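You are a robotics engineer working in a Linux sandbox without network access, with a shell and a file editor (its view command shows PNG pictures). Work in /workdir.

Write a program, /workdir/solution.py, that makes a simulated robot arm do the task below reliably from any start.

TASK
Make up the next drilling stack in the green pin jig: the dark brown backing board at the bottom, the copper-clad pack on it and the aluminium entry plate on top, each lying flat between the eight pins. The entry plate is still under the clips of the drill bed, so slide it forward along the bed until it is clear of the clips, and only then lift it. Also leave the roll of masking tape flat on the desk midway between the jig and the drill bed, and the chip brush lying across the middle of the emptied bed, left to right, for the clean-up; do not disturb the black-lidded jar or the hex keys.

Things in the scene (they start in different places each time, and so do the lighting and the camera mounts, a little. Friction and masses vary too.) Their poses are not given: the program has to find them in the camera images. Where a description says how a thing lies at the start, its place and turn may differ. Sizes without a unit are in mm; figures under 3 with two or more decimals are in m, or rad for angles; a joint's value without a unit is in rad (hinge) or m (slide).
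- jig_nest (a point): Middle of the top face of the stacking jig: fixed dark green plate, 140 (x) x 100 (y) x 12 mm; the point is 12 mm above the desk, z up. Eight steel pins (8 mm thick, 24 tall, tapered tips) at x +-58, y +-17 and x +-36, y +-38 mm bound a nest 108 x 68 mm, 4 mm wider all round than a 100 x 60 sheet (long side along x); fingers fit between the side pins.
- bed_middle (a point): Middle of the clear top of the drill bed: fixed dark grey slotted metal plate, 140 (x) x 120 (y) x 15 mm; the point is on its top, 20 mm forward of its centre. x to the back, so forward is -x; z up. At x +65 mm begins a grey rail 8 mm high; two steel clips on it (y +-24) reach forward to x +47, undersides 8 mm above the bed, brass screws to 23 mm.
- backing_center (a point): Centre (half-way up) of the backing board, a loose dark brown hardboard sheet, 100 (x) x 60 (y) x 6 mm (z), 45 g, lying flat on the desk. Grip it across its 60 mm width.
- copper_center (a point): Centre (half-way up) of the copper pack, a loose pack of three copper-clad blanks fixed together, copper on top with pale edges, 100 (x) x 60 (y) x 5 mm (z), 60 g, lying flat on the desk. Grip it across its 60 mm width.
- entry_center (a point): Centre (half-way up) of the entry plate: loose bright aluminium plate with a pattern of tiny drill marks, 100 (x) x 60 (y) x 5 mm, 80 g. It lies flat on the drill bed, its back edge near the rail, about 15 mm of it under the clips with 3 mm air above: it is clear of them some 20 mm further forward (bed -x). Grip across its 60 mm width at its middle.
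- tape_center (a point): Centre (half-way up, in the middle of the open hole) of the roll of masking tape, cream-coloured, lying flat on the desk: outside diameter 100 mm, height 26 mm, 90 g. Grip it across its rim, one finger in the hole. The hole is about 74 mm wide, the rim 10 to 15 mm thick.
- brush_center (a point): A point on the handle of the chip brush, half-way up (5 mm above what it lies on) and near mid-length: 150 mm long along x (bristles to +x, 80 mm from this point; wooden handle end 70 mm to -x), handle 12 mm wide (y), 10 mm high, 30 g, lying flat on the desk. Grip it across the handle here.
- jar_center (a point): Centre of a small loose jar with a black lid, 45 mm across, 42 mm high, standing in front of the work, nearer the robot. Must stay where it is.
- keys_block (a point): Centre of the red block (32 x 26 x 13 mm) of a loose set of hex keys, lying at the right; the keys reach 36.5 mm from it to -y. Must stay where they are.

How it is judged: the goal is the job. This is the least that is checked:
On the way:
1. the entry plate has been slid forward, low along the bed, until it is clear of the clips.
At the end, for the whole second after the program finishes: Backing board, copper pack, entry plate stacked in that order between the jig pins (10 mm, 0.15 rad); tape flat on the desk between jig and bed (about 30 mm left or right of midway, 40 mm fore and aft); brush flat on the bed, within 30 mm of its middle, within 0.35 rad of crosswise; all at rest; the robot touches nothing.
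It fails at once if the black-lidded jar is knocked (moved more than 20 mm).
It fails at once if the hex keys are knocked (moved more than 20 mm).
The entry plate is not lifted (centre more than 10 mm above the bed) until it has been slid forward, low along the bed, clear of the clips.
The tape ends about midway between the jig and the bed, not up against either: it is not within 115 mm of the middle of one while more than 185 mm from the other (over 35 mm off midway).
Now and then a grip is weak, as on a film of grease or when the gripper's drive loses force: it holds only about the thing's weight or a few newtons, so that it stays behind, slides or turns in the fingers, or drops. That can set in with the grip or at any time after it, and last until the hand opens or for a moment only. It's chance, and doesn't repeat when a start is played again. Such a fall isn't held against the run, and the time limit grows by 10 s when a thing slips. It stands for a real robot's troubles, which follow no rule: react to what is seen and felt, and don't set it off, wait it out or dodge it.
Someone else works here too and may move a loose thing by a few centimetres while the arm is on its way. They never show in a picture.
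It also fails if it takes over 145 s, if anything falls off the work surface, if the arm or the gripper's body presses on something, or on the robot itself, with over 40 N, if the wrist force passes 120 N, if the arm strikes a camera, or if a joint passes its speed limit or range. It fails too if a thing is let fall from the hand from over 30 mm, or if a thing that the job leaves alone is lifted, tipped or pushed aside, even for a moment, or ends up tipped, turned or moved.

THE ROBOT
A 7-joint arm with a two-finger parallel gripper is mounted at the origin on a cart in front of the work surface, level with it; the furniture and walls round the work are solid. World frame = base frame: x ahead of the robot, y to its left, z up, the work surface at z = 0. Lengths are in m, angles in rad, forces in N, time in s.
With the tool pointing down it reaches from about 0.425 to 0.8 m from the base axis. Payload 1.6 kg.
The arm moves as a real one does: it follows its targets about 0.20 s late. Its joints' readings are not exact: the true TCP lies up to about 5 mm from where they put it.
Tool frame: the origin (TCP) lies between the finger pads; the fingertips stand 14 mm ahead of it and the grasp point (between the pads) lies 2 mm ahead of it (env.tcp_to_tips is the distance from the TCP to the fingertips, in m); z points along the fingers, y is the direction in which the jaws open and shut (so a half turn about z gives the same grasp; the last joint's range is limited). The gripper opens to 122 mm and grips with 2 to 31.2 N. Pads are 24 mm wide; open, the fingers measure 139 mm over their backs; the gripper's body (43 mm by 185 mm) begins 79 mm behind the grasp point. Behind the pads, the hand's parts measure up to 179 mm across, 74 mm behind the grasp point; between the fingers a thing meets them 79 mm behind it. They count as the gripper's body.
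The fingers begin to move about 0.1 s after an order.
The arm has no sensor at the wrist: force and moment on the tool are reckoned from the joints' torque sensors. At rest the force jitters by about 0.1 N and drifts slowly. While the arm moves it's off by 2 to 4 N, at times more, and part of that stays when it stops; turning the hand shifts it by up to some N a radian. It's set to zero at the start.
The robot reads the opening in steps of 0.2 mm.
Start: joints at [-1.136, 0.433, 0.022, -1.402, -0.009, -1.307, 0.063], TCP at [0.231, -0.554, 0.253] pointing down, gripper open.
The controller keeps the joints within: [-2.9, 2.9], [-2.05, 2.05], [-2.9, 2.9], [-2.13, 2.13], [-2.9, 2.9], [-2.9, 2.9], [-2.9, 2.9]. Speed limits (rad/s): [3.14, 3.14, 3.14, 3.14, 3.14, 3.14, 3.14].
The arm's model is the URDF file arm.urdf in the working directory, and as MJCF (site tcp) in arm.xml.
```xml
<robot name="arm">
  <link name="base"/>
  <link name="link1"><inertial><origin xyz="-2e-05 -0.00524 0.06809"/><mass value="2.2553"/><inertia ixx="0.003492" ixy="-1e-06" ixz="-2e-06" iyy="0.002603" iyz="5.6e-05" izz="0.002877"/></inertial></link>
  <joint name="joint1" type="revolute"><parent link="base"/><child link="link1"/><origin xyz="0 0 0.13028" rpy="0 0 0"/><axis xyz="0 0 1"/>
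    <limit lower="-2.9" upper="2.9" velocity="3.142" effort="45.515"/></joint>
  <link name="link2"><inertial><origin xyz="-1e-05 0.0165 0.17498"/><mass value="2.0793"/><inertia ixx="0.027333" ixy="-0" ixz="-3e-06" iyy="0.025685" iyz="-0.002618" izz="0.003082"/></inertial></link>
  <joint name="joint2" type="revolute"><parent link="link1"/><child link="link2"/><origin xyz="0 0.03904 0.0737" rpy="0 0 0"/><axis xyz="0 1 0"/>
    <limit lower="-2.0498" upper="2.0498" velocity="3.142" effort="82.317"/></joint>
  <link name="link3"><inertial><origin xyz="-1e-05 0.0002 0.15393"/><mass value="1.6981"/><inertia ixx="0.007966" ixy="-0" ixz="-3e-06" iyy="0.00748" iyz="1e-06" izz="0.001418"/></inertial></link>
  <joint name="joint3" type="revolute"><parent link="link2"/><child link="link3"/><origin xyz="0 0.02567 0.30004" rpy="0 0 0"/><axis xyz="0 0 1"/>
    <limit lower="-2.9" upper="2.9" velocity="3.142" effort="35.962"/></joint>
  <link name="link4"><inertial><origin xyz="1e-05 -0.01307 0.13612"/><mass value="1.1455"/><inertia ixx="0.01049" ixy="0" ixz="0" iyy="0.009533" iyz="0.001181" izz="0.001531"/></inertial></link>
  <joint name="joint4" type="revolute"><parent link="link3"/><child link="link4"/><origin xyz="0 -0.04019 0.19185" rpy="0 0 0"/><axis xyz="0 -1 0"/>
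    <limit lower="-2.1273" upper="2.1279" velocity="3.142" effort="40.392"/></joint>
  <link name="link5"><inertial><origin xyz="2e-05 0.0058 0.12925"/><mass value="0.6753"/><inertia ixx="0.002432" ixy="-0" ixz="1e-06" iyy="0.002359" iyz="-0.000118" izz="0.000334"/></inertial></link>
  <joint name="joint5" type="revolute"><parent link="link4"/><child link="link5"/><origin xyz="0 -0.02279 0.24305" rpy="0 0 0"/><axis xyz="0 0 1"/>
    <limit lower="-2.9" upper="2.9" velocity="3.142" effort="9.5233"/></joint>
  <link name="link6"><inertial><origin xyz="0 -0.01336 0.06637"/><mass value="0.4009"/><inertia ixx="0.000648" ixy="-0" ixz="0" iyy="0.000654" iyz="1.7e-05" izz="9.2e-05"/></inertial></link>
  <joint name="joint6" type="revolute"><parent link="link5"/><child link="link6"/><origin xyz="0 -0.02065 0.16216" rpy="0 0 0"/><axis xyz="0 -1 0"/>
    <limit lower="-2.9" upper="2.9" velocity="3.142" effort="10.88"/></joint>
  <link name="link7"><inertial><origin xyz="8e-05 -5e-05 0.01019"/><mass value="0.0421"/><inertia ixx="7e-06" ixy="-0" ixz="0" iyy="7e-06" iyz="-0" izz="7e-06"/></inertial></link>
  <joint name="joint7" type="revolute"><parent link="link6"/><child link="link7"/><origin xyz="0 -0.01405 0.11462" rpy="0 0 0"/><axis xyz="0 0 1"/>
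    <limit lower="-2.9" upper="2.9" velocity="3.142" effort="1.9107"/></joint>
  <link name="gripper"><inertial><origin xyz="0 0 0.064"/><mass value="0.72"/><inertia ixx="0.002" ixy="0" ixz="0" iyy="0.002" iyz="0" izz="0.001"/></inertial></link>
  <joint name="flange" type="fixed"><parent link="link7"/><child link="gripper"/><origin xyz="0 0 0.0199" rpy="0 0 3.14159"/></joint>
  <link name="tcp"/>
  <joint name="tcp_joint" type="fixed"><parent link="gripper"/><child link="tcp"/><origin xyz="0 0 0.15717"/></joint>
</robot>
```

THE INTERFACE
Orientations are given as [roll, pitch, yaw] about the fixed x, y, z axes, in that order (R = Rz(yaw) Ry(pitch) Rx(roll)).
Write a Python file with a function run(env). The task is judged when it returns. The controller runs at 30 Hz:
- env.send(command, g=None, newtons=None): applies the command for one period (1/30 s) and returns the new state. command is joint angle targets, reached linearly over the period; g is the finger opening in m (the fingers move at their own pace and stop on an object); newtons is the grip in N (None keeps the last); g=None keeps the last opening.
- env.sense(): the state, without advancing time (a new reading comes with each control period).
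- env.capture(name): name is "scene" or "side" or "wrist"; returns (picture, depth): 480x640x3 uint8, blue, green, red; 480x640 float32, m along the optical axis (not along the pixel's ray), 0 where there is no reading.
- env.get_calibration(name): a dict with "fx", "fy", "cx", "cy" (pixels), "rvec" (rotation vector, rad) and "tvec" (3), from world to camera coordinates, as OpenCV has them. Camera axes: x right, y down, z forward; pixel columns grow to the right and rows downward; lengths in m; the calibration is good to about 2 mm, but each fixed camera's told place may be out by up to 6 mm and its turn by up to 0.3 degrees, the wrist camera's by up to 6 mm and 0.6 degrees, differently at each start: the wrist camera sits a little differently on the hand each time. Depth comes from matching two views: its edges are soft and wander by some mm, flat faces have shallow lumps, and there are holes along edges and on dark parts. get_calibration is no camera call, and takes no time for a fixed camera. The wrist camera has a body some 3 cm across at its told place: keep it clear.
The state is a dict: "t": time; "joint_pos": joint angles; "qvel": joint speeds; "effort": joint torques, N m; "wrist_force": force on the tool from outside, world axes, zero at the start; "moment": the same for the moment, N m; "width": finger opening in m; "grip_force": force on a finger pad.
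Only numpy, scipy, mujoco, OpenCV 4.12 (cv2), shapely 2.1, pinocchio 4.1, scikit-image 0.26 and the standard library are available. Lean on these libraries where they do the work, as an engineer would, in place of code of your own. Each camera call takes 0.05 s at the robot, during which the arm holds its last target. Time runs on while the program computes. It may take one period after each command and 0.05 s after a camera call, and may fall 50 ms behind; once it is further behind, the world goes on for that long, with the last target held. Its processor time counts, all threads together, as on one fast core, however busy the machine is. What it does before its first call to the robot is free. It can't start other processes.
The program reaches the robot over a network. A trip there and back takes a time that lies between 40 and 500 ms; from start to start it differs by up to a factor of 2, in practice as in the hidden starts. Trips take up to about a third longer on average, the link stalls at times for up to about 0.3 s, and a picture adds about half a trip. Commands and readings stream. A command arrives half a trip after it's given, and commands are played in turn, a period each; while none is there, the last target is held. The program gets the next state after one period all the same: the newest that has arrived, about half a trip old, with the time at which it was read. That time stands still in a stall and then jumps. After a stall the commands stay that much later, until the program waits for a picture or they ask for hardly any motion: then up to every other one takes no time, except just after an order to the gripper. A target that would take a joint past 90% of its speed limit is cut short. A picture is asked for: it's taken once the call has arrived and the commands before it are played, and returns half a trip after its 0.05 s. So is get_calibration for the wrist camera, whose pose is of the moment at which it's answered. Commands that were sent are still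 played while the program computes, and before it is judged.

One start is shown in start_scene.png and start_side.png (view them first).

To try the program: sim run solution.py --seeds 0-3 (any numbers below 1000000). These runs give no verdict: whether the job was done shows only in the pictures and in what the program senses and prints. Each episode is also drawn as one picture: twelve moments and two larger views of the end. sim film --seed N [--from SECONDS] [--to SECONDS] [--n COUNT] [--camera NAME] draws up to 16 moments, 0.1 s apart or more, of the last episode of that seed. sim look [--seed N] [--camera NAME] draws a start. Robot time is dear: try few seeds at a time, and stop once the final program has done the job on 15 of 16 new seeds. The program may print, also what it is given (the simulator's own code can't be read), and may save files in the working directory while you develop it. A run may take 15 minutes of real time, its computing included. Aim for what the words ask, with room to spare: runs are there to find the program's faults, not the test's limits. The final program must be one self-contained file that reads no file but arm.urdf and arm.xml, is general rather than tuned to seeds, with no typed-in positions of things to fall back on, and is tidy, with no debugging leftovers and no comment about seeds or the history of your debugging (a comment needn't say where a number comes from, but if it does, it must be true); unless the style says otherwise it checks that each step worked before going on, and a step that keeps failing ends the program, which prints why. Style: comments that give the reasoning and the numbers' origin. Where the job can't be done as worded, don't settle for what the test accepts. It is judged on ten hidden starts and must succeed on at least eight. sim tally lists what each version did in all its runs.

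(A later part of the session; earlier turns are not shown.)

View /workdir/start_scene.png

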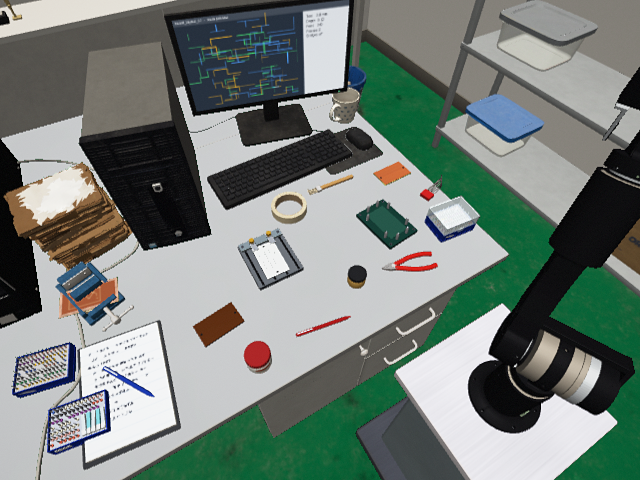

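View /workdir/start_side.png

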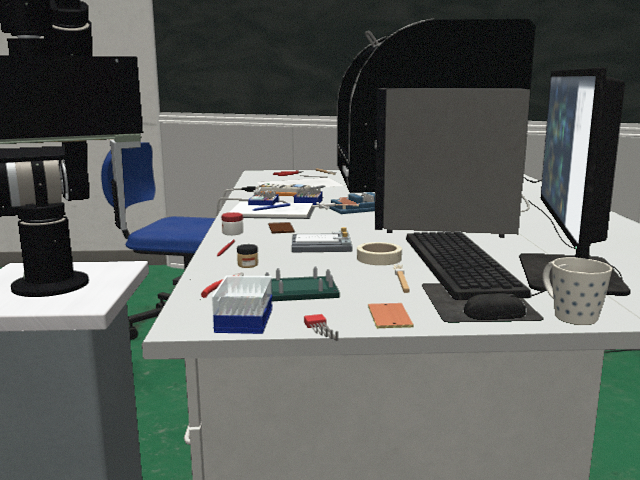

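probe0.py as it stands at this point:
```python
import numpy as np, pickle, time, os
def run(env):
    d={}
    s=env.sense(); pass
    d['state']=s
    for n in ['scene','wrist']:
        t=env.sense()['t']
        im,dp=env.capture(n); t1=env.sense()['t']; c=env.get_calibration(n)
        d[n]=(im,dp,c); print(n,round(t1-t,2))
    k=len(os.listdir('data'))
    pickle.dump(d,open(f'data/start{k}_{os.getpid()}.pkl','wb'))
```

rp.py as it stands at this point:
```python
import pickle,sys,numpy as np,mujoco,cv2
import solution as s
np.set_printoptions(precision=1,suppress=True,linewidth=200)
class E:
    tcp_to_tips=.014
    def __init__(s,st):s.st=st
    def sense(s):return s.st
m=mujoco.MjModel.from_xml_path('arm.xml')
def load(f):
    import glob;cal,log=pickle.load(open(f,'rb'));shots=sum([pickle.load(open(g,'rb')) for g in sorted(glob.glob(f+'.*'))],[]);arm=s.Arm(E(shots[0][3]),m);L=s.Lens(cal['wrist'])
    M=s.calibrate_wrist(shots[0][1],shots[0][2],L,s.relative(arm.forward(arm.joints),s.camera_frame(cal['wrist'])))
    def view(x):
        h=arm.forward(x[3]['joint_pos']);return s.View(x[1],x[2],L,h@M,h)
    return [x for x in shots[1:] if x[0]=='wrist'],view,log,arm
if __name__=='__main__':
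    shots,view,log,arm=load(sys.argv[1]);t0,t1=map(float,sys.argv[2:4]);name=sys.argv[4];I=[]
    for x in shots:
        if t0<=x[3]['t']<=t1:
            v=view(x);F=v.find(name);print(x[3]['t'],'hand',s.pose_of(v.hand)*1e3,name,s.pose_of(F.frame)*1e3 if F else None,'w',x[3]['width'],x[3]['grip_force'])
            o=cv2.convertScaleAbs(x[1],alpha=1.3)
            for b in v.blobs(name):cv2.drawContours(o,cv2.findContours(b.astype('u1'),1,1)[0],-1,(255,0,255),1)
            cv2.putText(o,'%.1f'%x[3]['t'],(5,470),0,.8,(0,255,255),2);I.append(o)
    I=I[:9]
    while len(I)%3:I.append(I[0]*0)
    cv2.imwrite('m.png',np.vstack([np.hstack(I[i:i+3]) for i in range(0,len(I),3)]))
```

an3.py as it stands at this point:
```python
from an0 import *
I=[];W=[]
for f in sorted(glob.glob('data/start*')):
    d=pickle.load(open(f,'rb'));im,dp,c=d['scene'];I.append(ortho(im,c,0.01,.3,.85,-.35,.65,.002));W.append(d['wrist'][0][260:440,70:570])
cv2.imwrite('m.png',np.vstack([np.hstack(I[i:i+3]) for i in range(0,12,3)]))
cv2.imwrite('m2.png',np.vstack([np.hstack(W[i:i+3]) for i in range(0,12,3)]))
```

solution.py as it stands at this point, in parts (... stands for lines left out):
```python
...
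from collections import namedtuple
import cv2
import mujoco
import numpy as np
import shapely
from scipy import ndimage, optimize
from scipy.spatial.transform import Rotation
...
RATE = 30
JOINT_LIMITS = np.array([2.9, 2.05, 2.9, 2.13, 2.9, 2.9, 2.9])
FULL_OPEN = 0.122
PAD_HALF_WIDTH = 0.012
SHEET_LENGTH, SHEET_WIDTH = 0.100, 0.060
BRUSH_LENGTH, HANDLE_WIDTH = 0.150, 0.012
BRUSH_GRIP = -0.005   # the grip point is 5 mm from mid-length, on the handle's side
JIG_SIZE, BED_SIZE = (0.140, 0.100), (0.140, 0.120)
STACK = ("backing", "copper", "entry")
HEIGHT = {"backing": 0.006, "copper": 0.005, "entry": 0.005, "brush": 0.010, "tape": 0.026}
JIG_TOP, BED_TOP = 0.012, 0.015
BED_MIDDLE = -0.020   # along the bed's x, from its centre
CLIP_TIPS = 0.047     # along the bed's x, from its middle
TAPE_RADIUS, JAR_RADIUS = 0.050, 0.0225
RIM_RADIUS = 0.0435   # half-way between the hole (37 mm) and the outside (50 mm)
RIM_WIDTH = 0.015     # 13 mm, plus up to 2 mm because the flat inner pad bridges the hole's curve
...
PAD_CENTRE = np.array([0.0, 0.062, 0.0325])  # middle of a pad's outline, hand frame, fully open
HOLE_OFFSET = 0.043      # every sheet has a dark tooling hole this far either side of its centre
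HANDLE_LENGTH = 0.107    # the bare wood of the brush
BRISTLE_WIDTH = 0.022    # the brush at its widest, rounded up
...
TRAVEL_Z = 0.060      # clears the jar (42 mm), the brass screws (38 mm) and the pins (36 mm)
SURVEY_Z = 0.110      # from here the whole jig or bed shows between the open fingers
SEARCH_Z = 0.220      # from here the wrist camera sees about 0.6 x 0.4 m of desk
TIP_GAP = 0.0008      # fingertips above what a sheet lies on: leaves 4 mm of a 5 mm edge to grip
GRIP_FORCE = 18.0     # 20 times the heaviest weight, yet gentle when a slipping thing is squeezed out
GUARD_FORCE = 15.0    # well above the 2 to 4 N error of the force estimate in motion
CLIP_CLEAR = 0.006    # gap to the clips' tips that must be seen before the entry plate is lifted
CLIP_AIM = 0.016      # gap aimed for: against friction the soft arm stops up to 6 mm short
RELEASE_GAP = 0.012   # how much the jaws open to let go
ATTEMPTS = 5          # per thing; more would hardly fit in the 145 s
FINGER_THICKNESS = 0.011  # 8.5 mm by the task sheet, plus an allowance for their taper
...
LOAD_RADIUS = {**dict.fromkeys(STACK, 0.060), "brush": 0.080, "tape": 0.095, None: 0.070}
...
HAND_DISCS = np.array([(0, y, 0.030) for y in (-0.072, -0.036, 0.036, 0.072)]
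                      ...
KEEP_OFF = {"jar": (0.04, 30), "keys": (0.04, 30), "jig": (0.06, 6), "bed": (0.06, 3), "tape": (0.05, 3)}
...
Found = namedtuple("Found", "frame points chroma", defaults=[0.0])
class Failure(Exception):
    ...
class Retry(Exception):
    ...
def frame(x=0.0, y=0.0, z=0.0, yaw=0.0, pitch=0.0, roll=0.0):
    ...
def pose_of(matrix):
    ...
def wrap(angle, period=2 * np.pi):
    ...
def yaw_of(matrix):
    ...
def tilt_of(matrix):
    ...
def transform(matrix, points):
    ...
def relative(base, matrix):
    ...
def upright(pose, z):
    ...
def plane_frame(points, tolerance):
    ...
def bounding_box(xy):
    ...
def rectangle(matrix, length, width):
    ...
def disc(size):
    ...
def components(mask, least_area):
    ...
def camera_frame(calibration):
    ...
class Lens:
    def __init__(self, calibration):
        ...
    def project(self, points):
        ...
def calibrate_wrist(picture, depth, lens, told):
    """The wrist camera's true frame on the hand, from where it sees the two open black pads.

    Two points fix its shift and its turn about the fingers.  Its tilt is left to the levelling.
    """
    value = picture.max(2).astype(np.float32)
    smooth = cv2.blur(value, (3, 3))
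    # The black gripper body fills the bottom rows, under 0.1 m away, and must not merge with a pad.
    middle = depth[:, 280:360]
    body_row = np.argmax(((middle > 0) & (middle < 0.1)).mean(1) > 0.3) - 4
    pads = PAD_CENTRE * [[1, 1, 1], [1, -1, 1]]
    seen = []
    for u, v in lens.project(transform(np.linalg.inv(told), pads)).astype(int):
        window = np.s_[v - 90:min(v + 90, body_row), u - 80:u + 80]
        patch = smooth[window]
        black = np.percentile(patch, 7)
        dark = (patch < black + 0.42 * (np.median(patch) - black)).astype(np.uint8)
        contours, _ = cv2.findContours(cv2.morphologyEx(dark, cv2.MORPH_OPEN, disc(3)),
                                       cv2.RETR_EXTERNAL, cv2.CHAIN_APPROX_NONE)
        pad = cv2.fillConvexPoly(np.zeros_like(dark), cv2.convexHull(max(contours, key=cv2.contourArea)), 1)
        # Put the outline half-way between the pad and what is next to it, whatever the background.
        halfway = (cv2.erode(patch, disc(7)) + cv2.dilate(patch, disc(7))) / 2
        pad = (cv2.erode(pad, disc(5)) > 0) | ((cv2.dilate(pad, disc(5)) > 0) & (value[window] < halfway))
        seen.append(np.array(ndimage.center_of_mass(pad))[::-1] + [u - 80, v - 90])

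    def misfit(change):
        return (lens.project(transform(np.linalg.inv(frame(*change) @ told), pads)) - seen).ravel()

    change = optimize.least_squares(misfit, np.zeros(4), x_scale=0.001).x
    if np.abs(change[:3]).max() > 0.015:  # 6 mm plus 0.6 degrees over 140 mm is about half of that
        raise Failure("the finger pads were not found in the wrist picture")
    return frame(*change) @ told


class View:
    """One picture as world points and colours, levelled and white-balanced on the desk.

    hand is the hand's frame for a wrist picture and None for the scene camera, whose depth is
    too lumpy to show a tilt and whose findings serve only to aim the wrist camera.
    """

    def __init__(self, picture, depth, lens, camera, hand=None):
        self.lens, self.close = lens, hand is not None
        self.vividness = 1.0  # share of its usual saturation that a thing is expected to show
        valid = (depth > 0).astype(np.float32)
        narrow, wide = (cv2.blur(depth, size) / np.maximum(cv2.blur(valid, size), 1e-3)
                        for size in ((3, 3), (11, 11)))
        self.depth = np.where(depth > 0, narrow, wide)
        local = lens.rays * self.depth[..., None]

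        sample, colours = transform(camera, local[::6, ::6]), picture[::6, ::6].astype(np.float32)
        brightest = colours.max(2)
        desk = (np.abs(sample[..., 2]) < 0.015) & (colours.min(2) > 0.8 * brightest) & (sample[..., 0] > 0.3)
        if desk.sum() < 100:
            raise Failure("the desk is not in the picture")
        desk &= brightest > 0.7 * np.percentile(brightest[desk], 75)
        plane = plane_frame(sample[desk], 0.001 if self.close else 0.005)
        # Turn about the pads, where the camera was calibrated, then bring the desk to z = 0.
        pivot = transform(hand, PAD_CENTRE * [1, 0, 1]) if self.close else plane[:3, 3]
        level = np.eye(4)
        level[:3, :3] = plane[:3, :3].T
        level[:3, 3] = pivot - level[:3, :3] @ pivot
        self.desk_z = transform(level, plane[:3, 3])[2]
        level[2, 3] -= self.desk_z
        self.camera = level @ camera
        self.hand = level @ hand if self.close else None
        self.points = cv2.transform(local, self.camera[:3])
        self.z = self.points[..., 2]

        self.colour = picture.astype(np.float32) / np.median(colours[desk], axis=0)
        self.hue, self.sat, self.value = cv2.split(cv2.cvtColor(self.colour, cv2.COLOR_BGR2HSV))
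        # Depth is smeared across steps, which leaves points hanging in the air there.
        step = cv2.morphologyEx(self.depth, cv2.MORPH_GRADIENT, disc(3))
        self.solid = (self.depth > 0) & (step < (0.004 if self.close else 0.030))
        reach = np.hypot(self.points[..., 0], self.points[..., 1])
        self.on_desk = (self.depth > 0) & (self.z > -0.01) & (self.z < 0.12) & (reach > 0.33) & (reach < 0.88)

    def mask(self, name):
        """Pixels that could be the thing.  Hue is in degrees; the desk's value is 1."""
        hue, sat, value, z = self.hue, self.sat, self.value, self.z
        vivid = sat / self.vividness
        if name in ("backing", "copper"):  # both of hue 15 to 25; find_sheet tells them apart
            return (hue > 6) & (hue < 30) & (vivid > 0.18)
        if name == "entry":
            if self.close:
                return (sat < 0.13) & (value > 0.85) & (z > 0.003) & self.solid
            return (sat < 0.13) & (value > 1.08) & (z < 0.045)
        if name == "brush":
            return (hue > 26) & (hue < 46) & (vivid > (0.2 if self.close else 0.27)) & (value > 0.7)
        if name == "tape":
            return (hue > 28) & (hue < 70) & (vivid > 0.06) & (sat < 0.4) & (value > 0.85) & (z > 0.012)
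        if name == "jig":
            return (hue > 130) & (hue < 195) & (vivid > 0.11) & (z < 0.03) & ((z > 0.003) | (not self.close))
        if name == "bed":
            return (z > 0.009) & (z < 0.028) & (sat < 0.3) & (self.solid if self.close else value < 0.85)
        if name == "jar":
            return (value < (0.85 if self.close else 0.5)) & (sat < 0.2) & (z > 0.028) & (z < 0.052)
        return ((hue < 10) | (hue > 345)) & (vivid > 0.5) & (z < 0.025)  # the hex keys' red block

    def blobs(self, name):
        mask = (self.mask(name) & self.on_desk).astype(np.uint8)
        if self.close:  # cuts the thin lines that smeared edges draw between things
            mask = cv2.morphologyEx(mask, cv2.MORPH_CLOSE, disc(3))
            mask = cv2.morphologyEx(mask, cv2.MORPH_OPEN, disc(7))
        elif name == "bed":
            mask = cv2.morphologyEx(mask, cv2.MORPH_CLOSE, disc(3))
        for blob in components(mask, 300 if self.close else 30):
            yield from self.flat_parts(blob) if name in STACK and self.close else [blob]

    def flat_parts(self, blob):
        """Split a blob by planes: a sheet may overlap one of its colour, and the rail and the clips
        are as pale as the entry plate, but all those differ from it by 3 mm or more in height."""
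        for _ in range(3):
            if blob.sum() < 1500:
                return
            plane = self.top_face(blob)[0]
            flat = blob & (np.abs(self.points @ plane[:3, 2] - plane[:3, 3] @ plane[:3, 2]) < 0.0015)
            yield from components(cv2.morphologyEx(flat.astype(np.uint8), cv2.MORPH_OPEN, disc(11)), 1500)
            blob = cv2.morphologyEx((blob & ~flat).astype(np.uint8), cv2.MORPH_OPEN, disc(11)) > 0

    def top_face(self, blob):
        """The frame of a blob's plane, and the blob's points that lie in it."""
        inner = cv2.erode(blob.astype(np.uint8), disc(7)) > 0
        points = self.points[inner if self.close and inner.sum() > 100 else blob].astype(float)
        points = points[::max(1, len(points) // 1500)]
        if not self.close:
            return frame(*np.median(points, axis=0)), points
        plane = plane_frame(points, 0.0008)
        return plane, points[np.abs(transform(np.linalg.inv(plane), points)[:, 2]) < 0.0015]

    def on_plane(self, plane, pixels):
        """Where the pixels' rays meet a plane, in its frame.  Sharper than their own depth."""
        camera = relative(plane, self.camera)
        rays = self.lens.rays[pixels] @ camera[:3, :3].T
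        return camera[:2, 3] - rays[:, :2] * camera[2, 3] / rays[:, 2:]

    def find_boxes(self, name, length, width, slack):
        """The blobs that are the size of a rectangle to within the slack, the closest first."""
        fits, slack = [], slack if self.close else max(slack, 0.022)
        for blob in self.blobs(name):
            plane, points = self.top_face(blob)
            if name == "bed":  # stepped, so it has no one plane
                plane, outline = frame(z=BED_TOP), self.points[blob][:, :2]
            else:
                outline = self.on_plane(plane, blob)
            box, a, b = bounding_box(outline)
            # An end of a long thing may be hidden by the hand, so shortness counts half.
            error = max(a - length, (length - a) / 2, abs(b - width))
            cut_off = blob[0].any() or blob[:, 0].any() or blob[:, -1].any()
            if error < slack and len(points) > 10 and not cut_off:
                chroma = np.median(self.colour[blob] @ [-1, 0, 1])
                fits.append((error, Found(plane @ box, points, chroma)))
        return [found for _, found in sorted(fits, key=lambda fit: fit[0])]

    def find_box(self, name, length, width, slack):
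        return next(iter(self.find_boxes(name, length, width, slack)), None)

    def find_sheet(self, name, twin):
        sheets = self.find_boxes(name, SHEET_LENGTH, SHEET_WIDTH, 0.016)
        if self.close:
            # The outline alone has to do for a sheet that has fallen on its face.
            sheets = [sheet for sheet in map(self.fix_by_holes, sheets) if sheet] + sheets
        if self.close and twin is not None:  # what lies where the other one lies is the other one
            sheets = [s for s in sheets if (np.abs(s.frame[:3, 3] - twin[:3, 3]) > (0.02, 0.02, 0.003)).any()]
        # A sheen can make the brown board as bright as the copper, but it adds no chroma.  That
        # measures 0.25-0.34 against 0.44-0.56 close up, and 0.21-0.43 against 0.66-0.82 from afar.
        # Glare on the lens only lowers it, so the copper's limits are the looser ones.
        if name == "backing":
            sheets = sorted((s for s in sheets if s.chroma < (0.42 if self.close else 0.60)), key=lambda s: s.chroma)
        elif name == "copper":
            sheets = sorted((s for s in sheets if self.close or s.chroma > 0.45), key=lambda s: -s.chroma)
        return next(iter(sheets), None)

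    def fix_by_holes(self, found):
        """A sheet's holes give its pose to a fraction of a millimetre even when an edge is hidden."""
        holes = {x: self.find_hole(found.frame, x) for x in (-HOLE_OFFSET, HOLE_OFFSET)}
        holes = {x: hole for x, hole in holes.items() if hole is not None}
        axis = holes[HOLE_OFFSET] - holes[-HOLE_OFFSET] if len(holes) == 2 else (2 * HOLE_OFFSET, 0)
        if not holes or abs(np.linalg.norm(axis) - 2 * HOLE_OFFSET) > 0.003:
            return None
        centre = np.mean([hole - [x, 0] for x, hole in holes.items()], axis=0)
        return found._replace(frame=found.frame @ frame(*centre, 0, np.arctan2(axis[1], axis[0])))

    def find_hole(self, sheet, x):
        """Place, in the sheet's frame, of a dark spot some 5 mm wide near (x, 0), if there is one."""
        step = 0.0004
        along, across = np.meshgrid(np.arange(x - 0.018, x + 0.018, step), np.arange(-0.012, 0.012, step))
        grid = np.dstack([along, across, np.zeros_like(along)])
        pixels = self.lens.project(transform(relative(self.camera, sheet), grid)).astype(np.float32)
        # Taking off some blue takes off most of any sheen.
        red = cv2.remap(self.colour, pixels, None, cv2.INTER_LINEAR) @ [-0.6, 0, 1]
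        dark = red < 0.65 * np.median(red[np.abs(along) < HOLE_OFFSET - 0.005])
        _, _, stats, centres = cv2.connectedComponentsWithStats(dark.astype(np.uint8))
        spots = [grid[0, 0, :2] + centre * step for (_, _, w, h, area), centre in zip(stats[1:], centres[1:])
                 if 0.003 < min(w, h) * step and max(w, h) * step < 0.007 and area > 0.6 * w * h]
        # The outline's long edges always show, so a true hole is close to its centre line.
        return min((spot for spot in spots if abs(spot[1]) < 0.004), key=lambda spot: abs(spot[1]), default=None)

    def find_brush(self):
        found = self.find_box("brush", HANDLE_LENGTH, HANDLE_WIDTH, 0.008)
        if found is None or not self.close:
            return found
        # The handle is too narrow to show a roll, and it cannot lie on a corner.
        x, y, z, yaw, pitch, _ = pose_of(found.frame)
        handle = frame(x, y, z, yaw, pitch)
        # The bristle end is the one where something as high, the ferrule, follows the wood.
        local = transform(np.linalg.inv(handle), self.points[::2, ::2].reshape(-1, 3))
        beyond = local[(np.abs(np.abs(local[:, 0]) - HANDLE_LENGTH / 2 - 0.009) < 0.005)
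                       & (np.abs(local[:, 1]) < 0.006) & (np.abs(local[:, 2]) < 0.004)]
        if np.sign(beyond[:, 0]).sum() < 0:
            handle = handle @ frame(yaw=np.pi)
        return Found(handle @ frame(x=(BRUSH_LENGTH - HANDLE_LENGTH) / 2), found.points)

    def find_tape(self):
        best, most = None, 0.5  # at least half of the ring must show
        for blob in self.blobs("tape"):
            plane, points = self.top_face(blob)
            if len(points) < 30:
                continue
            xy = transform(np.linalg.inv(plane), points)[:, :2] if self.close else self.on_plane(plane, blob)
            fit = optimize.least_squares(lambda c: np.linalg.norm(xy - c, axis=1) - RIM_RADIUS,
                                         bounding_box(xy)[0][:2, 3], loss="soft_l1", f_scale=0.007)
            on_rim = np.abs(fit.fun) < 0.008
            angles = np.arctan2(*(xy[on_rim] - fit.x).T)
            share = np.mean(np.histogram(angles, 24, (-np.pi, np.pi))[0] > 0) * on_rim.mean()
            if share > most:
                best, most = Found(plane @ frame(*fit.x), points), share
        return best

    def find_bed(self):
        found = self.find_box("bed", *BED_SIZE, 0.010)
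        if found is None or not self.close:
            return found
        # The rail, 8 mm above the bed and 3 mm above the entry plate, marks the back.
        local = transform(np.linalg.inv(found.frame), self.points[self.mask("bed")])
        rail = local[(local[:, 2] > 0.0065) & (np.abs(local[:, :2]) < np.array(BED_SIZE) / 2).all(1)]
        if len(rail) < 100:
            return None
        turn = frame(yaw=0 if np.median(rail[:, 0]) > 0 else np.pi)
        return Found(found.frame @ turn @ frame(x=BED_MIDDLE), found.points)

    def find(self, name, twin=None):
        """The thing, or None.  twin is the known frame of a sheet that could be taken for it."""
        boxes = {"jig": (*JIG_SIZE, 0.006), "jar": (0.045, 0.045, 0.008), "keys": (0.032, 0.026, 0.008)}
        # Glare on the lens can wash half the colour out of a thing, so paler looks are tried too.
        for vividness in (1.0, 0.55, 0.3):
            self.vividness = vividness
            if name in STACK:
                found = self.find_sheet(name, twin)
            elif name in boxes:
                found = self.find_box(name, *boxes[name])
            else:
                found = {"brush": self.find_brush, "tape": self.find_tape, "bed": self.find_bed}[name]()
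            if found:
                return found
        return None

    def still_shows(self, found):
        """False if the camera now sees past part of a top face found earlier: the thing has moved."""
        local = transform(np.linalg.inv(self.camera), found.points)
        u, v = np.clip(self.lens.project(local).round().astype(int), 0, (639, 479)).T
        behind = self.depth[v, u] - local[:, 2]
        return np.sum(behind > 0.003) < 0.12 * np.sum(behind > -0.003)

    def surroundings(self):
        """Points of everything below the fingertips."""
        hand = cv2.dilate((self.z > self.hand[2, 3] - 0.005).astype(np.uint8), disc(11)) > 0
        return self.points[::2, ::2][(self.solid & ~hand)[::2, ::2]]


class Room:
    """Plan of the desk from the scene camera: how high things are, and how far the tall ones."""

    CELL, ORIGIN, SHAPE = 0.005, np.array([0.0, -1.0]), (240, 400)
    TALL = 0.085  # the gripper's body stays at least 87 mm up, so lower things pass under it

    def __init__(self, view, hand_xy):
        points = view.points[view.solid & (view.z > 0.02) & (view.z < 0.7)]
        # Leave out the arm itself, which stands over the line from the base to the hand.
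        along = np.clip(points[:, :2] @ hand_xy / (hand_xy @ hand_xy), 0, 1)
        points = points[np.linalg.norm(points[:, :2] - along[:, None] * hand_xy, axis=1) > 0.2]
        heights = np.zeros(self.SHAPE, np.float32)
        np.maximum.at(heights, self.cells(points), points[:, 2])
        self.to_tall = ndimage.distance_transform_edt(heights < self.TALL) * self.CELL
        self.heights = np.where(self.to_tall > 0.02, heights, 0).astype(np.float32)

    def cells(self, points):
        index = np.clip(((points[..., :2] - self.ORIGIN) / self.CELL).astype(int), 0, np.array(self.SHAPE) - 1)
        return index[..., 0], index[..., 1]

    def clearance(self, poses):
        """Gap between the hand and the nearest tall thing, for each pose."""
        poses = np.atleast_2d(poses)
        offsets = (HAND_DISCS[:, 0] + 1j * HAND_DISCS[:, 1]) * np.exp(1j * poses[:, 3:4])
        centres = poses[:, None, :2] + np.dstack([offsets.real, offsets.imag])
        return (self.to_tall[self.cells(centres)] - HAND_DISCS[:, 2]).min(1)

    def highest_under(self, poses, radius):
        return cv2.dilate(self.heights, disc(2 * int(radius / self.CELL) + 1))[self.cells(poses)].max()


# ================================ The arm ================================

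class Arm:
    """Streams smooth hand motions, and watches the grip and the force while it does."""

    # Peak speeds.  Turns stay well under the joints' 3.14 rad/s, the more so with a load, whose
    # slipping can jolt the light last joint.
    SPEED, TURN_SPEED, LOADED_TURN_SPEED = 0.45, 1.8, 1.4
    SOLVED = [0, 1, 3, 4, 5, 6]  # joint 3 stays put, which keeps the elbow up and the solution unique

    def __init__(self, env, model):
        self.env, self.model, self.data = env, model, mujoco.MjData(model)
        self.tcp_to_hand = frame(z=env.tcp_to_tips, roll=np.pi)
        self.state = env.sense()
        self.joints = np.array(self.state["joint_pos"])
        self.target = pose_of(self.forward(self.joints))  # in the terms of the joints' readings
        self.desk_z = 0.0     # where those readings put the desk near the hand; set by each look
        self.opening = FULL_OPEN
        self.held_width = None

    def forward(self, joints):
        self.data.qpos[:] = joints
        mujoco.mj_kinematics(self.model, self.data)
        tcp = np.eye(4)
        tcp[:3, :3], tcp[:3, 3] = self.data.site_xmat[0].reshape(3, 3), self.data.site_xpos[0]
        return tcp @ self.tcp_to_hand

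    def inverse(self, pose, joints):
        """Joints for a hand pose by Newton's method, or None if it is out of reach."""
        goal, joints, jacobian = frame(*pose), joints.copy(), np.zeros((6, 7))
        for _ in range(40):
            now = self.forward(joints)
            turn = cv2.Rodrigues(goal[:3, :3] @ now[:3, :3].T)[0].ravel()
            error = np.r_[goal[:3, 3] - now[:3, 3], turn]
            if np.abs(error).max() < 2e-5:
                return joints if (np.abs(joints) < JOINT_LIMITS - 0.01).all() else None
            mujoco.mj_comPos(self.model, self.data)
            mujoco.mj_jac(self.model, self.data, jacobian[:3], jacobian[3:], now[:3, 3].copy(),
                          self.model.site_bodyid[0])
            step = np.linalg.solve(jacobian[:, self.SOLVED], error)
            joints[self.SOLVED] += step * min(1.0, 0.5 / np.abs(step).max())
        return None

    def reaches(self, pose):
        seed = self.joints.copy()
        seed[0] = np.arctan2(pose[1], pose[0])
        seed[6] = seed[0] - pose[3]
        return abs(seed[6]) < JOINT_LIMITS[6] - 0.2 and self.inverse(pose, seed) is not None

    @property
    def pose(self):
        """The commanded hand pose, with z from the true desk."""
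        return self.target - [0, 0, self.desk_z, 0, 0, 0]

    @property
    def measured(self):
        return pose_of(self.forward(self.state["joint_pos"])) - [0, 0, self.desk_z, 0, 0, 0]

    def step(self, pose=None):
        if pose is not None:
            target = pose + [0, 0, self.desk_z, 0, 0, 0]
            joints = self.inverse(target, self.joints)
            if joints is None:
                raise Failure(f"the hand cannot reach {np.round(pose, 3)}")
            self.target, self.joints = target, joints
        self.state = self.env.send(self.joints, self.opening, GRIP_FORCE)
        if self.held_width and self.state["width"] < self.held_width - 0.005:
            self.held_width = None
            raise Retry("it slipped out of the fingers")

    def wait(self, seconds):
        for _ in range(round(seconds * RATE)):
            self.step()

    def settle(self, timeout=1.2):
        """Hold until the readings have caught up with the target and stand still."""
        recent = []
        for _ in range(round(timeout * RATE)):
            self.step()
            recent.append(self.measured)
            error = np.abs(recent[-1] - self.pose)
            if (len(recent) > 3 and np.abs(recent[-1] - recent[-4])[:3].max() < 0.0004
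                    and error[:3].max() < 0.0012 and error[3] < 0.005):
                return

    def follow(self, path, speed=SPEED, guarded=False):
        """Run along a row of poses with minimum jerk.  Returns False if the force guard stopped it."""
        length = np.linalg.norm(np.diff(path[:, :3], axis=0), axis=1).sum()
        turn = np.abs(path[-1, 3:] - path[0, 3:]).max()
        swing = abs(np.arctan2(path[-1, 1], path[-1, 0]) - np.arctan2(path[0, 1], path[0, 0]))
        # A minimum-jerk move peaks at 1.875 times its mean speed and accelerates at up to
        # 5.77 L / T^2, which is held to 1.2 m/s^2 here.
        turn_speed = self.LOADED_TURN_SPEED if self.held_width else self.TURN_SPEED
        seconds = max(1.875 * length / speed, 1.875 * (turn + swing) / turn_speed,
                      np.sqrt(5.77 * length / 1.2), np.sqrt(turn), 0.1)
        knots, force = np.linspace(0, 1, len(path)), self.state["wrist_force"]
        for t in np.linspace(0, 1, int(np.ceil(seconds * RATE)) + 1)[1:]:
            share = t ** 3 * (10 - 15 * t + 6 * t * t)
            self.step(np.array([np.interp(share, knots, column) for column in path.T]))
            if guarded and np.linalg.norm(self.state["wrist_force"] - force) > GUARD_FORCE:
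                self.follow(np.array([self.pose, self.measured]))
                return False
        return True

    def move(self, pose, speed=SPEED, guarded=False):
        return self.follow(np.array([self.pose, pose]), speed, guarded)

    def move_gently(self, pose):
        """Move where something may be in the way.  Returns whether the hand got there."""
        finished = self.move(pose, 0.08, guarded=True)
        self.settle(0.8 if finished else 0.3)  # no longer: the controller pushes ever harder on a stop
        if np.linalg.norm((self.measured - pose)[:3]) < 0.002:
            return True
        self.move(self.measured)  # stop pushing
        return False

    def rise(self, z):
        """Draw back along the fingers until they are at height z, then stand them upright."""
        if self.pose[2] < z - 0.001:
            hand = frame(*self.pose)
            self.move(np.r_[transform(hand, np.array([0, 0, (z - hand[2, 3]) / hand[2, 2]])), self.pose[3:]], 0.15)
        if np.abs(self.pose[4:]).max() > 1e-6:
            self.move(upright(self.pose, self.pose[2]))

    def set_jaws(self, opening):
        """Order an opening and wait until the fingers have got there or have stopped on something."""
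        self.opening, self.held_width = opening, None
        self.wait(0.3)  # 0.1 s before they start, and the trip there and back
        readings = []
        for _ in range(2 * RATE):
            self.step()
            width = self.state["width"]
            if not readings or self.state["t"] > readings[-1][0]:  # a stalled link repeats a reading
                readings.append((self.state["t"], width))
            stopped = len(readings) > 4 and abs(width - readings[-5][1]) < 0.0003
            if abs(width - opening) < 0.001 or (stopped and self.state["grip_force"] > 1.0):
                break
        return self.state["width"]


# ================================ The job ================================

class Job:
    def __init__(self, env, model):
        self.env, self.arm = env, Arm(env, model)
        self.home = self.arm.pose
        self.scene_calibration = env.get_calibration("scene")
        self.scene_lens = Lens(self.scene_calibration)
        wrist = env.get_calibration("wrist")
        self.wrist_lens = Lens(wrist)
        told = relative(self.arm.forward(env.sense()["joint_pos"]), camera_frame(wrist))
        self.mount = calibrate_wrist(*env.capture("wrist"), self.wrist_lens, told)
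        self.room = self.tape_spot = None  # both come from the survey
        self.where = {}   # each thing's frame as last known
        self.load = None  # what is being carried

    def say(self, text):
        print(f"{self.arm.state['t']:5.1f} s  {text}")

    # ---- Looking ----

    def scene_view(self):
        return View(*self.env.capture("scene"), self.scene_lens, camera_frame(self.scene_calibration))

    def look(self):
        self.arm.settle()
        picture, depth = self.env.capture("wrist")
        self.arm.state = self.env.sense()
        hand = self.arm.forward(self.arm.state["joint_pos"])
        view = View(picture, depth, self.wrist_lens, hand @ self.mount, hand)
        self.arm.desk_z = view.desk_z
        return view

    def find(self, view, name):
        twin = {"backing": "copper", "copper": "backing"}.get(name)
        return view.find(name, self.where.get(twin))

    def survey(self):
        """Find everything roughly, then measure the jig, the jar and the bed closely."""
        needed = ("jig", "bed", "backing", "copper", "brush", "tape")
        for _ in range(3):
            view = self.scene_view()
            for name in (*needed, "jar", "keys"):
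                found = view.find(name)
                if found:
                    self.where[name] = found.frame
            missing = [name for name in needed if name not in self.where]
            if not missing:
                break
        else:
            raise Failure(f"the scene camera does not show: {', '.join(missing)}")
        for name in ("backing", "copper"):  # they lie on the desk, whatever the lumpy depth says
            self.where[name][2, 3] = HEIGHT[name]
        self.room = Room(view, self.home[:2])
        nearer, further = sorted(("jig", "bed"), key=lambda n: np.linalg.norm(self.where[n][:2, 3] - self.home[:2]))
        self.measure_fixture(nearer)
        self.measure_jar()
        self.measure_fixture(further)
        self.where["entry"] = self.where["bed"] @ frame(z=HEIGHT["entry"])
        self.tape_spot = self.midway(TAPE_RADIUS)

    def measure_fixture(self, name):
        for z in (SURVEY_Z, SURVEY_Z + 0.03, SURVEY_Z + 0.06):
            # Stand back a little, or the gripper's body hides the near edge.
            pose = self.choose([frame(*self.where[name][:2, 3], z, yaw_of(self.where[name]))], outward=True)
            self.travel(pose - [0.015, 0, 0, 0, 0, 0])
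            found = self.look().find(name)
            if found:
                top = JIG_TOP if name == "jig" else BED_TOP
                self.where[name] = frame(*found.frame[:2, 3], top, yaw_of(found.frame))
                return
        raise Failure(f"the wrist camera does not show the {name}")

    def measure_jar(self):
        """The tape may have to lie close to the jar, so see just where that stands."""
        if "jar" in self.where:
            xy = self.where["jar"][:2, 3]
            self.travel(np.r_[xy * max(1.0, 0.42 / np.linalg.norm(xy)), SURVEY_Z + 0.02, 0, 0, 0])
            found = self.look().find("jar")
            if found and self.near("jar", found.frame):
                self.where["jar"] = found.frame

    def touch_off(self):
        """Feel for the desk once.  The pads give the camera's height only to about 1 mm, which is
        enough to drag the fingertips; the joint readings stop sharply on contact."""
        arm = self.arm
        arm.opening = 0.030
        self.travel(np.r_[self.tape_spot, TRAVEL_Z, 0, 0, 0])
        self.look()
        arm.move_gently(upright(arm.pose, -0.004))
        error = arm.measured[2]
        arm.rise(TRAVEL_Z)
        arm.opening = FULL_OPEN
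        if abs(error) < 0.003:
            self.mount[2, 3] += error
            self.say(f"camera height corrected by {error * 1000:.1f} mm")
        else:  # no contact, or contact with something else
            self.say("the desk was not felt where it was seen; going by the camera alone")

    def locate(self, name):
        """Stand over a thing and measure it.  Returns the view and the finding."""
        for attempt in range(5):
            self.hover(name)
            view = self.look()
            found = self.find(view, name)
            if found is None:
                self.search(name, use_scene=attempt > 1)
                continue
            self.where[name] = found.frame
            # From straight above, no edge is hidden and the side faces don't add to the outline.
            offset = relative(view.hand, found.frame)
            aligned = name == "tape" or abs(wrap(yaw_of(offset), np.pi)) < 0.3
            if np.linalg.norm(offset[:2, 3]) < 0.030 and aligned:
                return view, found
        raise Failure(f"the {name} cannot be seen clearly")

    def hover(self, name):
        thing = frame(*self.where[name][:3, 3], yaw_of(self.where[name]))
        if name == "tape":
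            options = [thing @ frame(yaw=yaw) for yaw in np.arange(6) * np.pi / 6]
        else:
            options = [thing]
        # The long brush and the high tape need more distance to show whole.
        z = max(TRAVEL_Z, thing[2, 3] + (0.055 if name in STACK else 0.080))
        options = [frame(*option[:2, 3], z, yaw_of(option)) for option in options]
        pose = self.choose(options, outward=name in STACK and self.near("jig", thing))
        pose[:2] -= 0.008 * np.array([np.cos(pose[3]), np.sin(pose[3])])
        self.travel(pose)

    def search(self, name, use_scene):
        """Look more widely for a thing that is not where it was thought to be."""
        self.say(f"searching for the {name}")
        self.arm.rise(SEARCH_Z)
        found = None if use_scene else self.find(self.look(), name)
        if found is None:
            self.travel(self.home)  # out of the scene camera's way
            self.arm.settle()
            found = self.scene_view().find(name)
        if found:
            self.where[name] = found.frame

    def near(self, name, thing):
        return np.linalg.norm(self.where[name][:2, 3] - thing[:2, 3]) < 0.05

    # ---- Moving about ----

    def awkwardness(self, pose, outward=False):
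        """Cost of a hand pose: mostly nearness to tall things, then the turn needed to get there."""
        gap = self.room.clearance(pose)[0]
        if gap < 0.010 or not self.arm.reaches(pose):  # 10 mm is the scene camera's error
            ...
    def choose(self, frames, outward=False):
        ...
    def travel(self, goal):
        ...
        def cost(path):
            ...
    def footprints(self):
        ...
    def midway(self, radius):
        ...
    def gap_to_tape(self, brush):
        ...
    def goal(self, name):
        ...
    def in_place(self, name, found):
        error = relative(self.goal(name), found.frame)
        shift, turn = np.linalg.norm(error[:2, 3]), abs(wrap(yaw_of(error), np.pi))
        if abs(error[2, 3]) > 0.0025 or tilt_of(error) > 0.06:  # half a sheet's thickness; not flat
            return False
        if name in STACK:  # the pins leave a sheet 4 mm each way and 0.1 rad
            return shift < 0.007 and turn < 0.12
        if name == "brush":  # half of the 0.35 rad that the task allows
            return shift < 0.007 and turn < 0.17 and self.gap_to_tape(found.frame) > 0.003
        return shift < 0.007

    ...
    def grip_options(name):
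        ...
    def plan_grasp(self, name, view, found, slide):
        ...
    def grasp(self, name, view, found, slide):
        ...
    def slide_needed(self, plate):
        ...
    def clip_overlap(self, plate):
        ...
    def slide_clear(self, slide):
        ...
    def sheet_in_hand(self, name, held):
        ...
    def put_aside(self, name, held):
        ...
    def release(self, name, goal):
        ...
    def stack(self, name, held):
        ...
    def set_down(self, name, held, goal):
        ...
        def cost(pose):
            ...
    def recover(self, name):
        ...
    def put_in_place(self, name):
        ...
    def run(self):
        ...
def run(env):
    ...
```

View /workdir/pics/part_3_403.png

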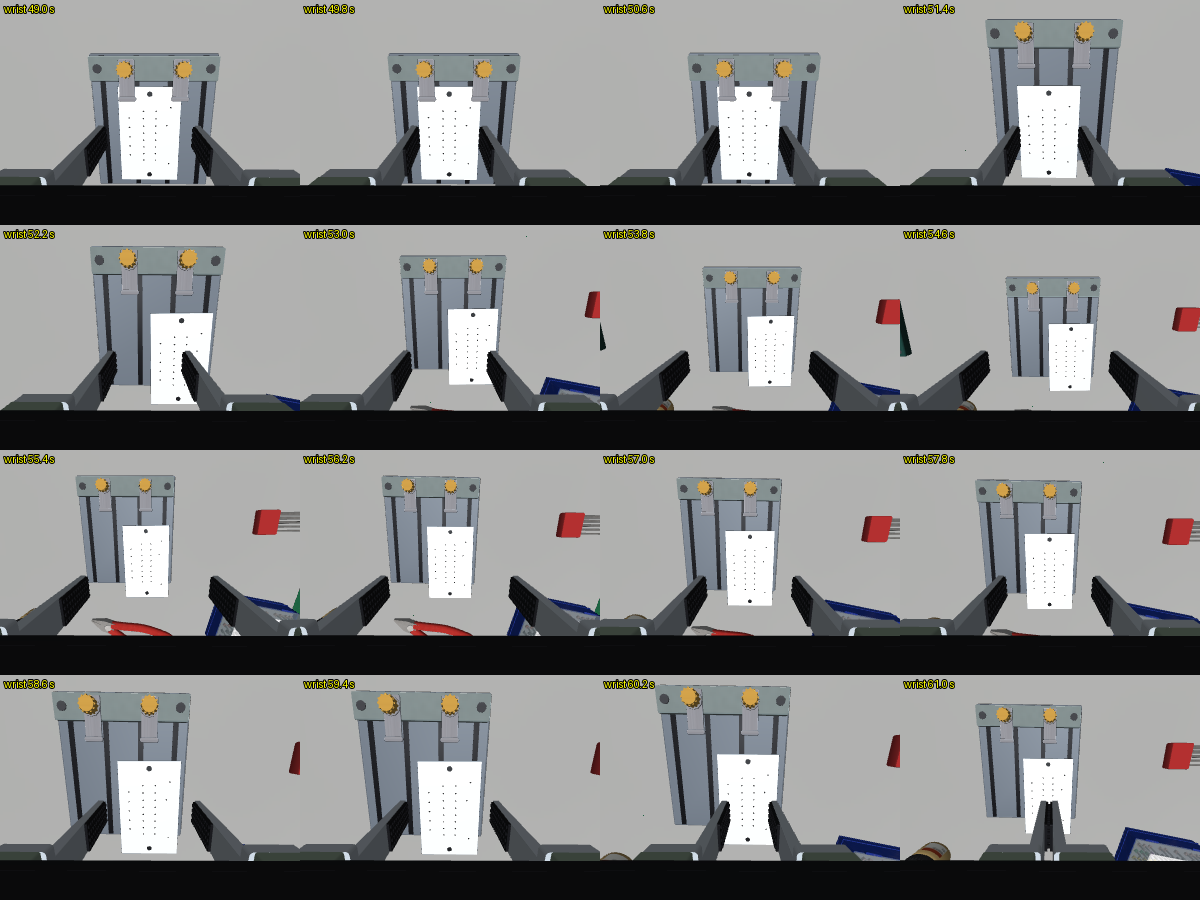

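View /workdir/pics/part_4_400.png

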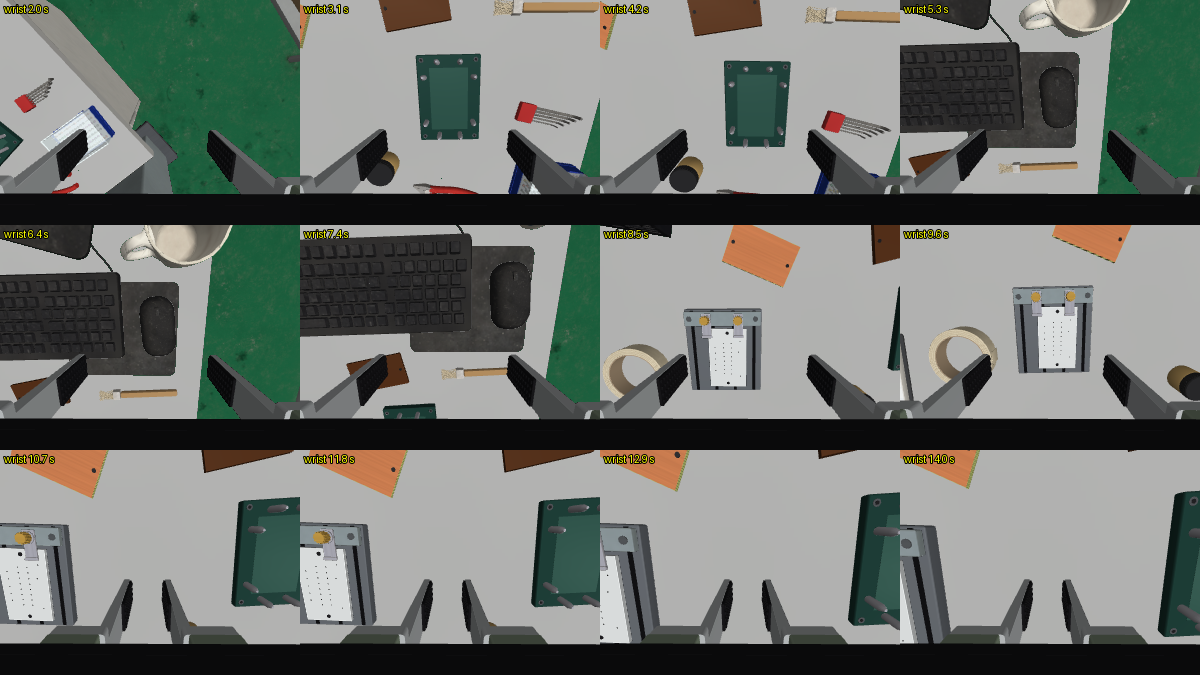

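```bash
cd /workdir; python - <<'E'
s=open('solution.py').read()
def rep(a,b,n=1):
    global s
    assert s.count(a)==n,(s.count(a),a)
    s=s.replace(a,b)
def between(a,b,new):
    global s
    i=s.index(a);j=s.index(b,i);s=s[:i]+new+s[j:]
rep('''"jar": (0.045, 0.045, 0.008), "keys"''','''"keys"''')
rep('''                found = {"brush": self.find_brush, "tape": self.find_tape, "bed": self.find_bed}[name]()
''','''                found = {"brush": self.find_brush, "tape": self.find_tape,
                         "bed": self.find_bed, "jar": self.find_jar}[name]()
''')
rep('''    def find(self, name, twin=None):''','''    def find_jar(self):
        # It stands in front of the work; the mouse behind the work is as black and nearly as high.
        lids = self.find_boxes("jar", 2 * JAR_RADIUS, 2 * JAR_RADIUS, 0.008)
        return min(lids, key=lambda lid: np.linalg.norm(lid.frame[:2, 3]), default=None)

    def find(self, name, twin=None):''')
between("    def measure_jar(","    def touch_off",'''    def measure_jar(self):
        """The tape may have to lie close to the jar, so see just where that stands.  If the scene
        camera has shown none in front of the work, look where it would be in the tape's way."""
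        middle = (self.where["jig"][:2, 3] + self.where["bed"][:2, 3]) / 2
        if "jar" in self.where and self.where["jar"][0, 3] > middle[0]:
            del self.where["jar"]
        xy = self.where["jar"][:2, 3] if "jar" in self.where else middle - (TAPE_RADIUS + JAR_RADIUS, 0)
        # No nearer the base than 0.42 m, where the arm's reach begins.
        self.travel(np.r_[xy * max(1.0, 0.42 / np.linalg.norm(xy)), SURVEY_Z + 0.02, 0, 0, 0])
        found = self.look().find("jar")
        if found:
            self.where["jar"] = found.frame
        else:
            self.say("the jar does not show from close by")

''')
rep('''        """Feel for the desk once.  The pads give the camera's height only to about 1 mm, which is
        enough to drag the fingertips; the joint readings stop sharply on contact."""''','''        """Feel for the desk once.  The camera alone can misjudge its height by 2 mm or so, which is
        enough to drag the fingertips; the joint readings stop sharply on contact."""''')
rep("upright(arm.pose, -0.004))","upright(arm.pose, -0.005))")
rep("if abs(error) < 0.003:","if abs(error) < 0.004:")
rep('''        if name == "brush":  # half of the 0.35 rad that the task allows
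            return shift < 0.007 and turn < 0.17 and self.gap_to_tape(found.frame) > 0.003
        return shift < 0.007
''','''        # The others are right where they were aimed, or within half of the task's 30 mm of the ideal.
        jig, bed = self.where["jig"][:2, 3], self.where["bed"][:2, 3]
        ideal = bed if name == "brush" else (jig + bed) / 2
        close = shift < 0.007 or np.linalg.norm(found.frame[:2, 3] - ideal) < 0.015
        if name == "brush":  # half of the task's 0.35 rad, too
            return close and turn < 0.17 and self.gap_to_tape(found.frame) > 0.003
        return close
''')
rep('''self.near("jig", thing))''','''in_jig)''')
rep('''        pose = self.choose(options, outward=name in STACK and in_jig)''','''        # Over the jig, face as when it was measured, so that the camera's errors cancel.
        in_jig = np.linalg.norm(self.where["jig"][:2, 3] - thing[:2, 3]) < 0.05
        pose = self.choose(options, outward=name in STACK and in_jig)''')
between("    def near(self","    # ---- Moving about","")
open('solution.py','w').write(s)
E
sim run probe0.py --seeds 400 | tail -1; cat > t3.py <<'E'
from rp import *
import glob
np.set_printoptions(precision=2)
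for f in sorted(glob.glob('data/start*')):
    d=pickle.load(open(f,'rb'));im,dp,c=d['scene'];v=s.View(im,dp,s.Lens(c),s.camera_frame(c))
    print(*[(v.find(n).frame[:2,3] if v.find(n) else None) for n in('jar','keys','jig','bed','backing','copper','brush','tape')],len(v.find_boxes('jar',.045,.045,.008)))
E
python t3.py; grep -n "near(" solution.py; awk 'length>120{print FNR": "length}' solution.py
```

```text
1 run
[0.41 0.1 ] [ 0.54 -0.21] [0.5  0.26] [ 0.53 -0.06] [0.68 0.04] [ 0.67 -0.2 ] [0.67 0.2 ] [0.44 0.43] 2
[0.41 0.11] [ 0.49 -0.18] [0.49 0.24] [ 0.51 -0.03] [0.46 0.44] [ 0.64 -0.16] [0.6  0.12] [0.66 0.02] 2
[0.38 0.08] [ 0.54 -0.19] [0.5  0.28] [ 0.5  -0.03] [0.65 0.2 ] [0.5  0.47] [ 0.66 -0.21] [0.65 0.01] 3
[0.4  0.11] [ 0.49 -0.16] [ 0.51 -0.03] [0.48 0.23] [0.48 0.44] [0.62 0.17] [ 0.66 -0.17] [0.68 0.03] 2
[0.41 0.08] [ 0.52 -0.18] [ 0.47 -0.02] [0.48 0.26] [0.66 0.21] [0.5  0.47] [ 0.62 -0.2 ] [0.64 0.02] 1
[0.4  0.08] [ 0.51 -0.18] [ 0.47 -0.05] [0.47 0.27] [ 0.66 -0.18] [0.69 0.12] [0.45 0.43] [0.62 0.01] 2
[0.37 0.15] [ 0.52 -0.21] [ 0.47 -0.07] [0.51 0.25] [ 0.66 -0.14] [0.68 0.06] [0.5  0.44] [0.67 0.22] 3
[0.38 0.11] [ 0.49 -0.19] [0.51 0.24] [ 0.48 -0.02] [0.67 0.14] [ 0.63 -0.18] [0.47 0.43] [0.63 0.01] 2
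[0.36 0.09] [ 0.53 -0.22] [0.46 0.29] [ 0.49 -0.02] [0.4  0.42] [0.67 0.17] [ 0.66 -0.06] [ 0.66 -0.2 ] 2
[0.4  0.11] [ 0.54 -0.2 ] [0.55 0.29] [ 0.52 -0.05] [ 0.64 -0.18] [0.51 0.46] [0.68 0.2 ] [ 0.67 -0.05] 1
[0.38 0.09] [ 0.5  -0.23] [0.46 0.3 ] [ 0.54 -0.02] [ 0.67 -0.21] [0.45 0.47] [ 0.67 -0.03] [0.62 0.22] 2
[0.35 0.13] [ 0.53 -0.18] [0.49 0.29] [ 0.52 -0.06] [ 0.64 -0.2 ] [0.63 0.17] [0.47 0.43] [0.67 0.01] 3
[0.42 0.1 ] [ 0.53 -0.22] [ 0.48 -0.02] [0.48 0.23] [0.62 0.15] [0.64 0.02] [0.46 0.41] [ 0.62 -0.15] 1
[0.39 0.09] [ 0.5  -0.21] [ 0.49 -0.06] [0.51 0.27] [0.65 0.17] [0.62 0.  ] [ 0.68 -0.21] [0.48 0.44] 2
[0.34 0.1 ] [ 0.54 -0.16] [0.56 0.3 ] [ 0.48 -0.05] [ 0.64 -0.18] [0.45 0.43] [ 0.66 -0.03] [0.64 0.15] 2
[0.39 0.12] [ 0.55 -0.22] [ 0.48 -0.07] [0.49 0.27] [ 0.65 -0.  ] [ 0.66 -0.21] [0.64 0.17] [0.47 0.43] 1
[0.36 0.11] [ 0.49 -0.21] [ 0.49 -0.05] [0.46 0.24] [ 0.68 -0.  ] [0.67 0.2 ] [ 0.62 -0.2 ] [0.43 0.39] 1
[0.36 0.11] [ 0.51 -0.21] [0.55 0.3 ] [ 0.49 -0.03] [0.49 0.44] [0.69 0.19] [ 0.66 -0.21] [0.64 0.05] 1
[0.39 0.13] [ 0.51 -0.19] [0.5  0.28] [ 0.49 -0.06] [0.44 0.45] [0.66 0.03] [ 0.69 -0.19] [0.66 0.22] 3
[0.37 0.1 ] [ 0.51 -0.21] [ 0.47 -0.04] [0.5  0.28] [0.42 0.42] [0.64 0.03] [0.65 0.17] [ 0.64 -0.16] 1
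[0.38 0.1 ] [ 0.5  -0.17] [0.47 0.26] [ 0.48 -0.05] [ 0.63 -0.21] [0.5  0.41] [0.7  0.14] [0.62 0.05] 2
[0.35 0.1 ] [ 0.5  -0.16] [ 0.48 -0.03] [0.51 0.25] [0.44 0.43] [0.65 0.2 ] [ 0.62 -0.02] [ 0.6  -0.18] 4
[0.42 0.07] [ 0.53 -0.21] [ 0.53 -0.05] [0.49 0.3 ] [ 0.64 -0.19] [ 0.68 -0.  ] [0.63 0.22] [0.45 0.44] 2
[0.36 0.11] [ 0.47 -0.18] [0.47 0.25] [ 0.5  -0.03] [ 0.64 -0.16] [0.45 0.38] [0.69 0.01] [0.64 0.2 ] 3
[0.34 0.09] [ 0.5 -0.2] [0.55 0.22] [ 0.48 -0.06] [0.69 0.15] [ 0.63 -0.22] [0.5  0.43] [ 0.64 -0.01] 1
[0.39 0.12] [ 0.48 -0.17] [ 0.47 -0.07] [0.51 0.26] [ 0.61 -0.19] [0.61 0.05] [0.48 0.43] [0.67 0.21] 3
[0.34 0.11] [ 0.49 -0.19] [ 0.47 -0.01] [0.47 0.29] [0.65 0.21] [0.63 0.06] [ 0.61 -0.21] [0.52 0.43] 1
[0.37 0.11] [ 0.48 -0.19] [0.53 0.22] [ 0.5  -0.05] [ 0.65 -0.14] [0.4  0.44] [0.65 0.12] [ 0.65 -0.01] 1
[0.41 0.12] [ 0.52 -0.22] [ 0.53 -0.12] [0.52 0.29] [0.42 0.48] [0.65 0.03] [ 0.66 -0.2 ] [0.67 0.2 ] 2
[0.34 0.12] [ 0.5  -0.22] [ 0.47 -0.07] [0.54 0.3 ] [ 0.67 -0.01] [ 0.67 -0.16] [0.4  0.34] [0.65 0.15] 3
[0.37 0.13] [ 0.48 -0.2 ] [ 0.5  -0.06] [0.47 0.25] [0.63 0.17] [ 0.64 -0.02] [ 0.64 -0.2 ] [0.43 0.44] 4
[0.41 0.09] [ 0.52 -0.15] [ 0.54 -0.02] [0.51 0.31] [0.68 0.04] [0.65 0.25] [ 0.68 -0.17] [0.47 0.46] 2
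[0.37 0.11] [ 0.52 -0.18] [ 0.53 -0.02] [0.46 0.31] [0.43 0.47] [0.67 0.22] [0.65 0.  ] [ 0.62 -0.18] 3
[0.35 0.13] [ 0.53 -0.23] [0.46 0.23] [ 0.52 -0.06] [0.44 0.46] [ 0.65 -0.18] [0.65 0.18] [ 0.67 -0.01] 3
[0.36 0.16] [ 0.48 -0.15] [0.47 0.27] [ 0.5  -0.01] [ 0.65 -0.2 ] [0.63 0.23] [0.45 0.43] [0.67 0.02] 3
[0.42 0.08] [ 0.49 -0.18] [ 0.52 -0.06] [0.51 0.27] [0.42 0.42] [ 0.67 -0.19] [0.67 0.  ] [0.67 0.2 ] 3
[0.39 0.1 ] [ 0.54 -0.23] [ 0.53 -0.06] [0.51 0.23] [0.69 0.18] [0.45 0.44] [ 0.69 -0.16] [0.67 0.04] 2
```

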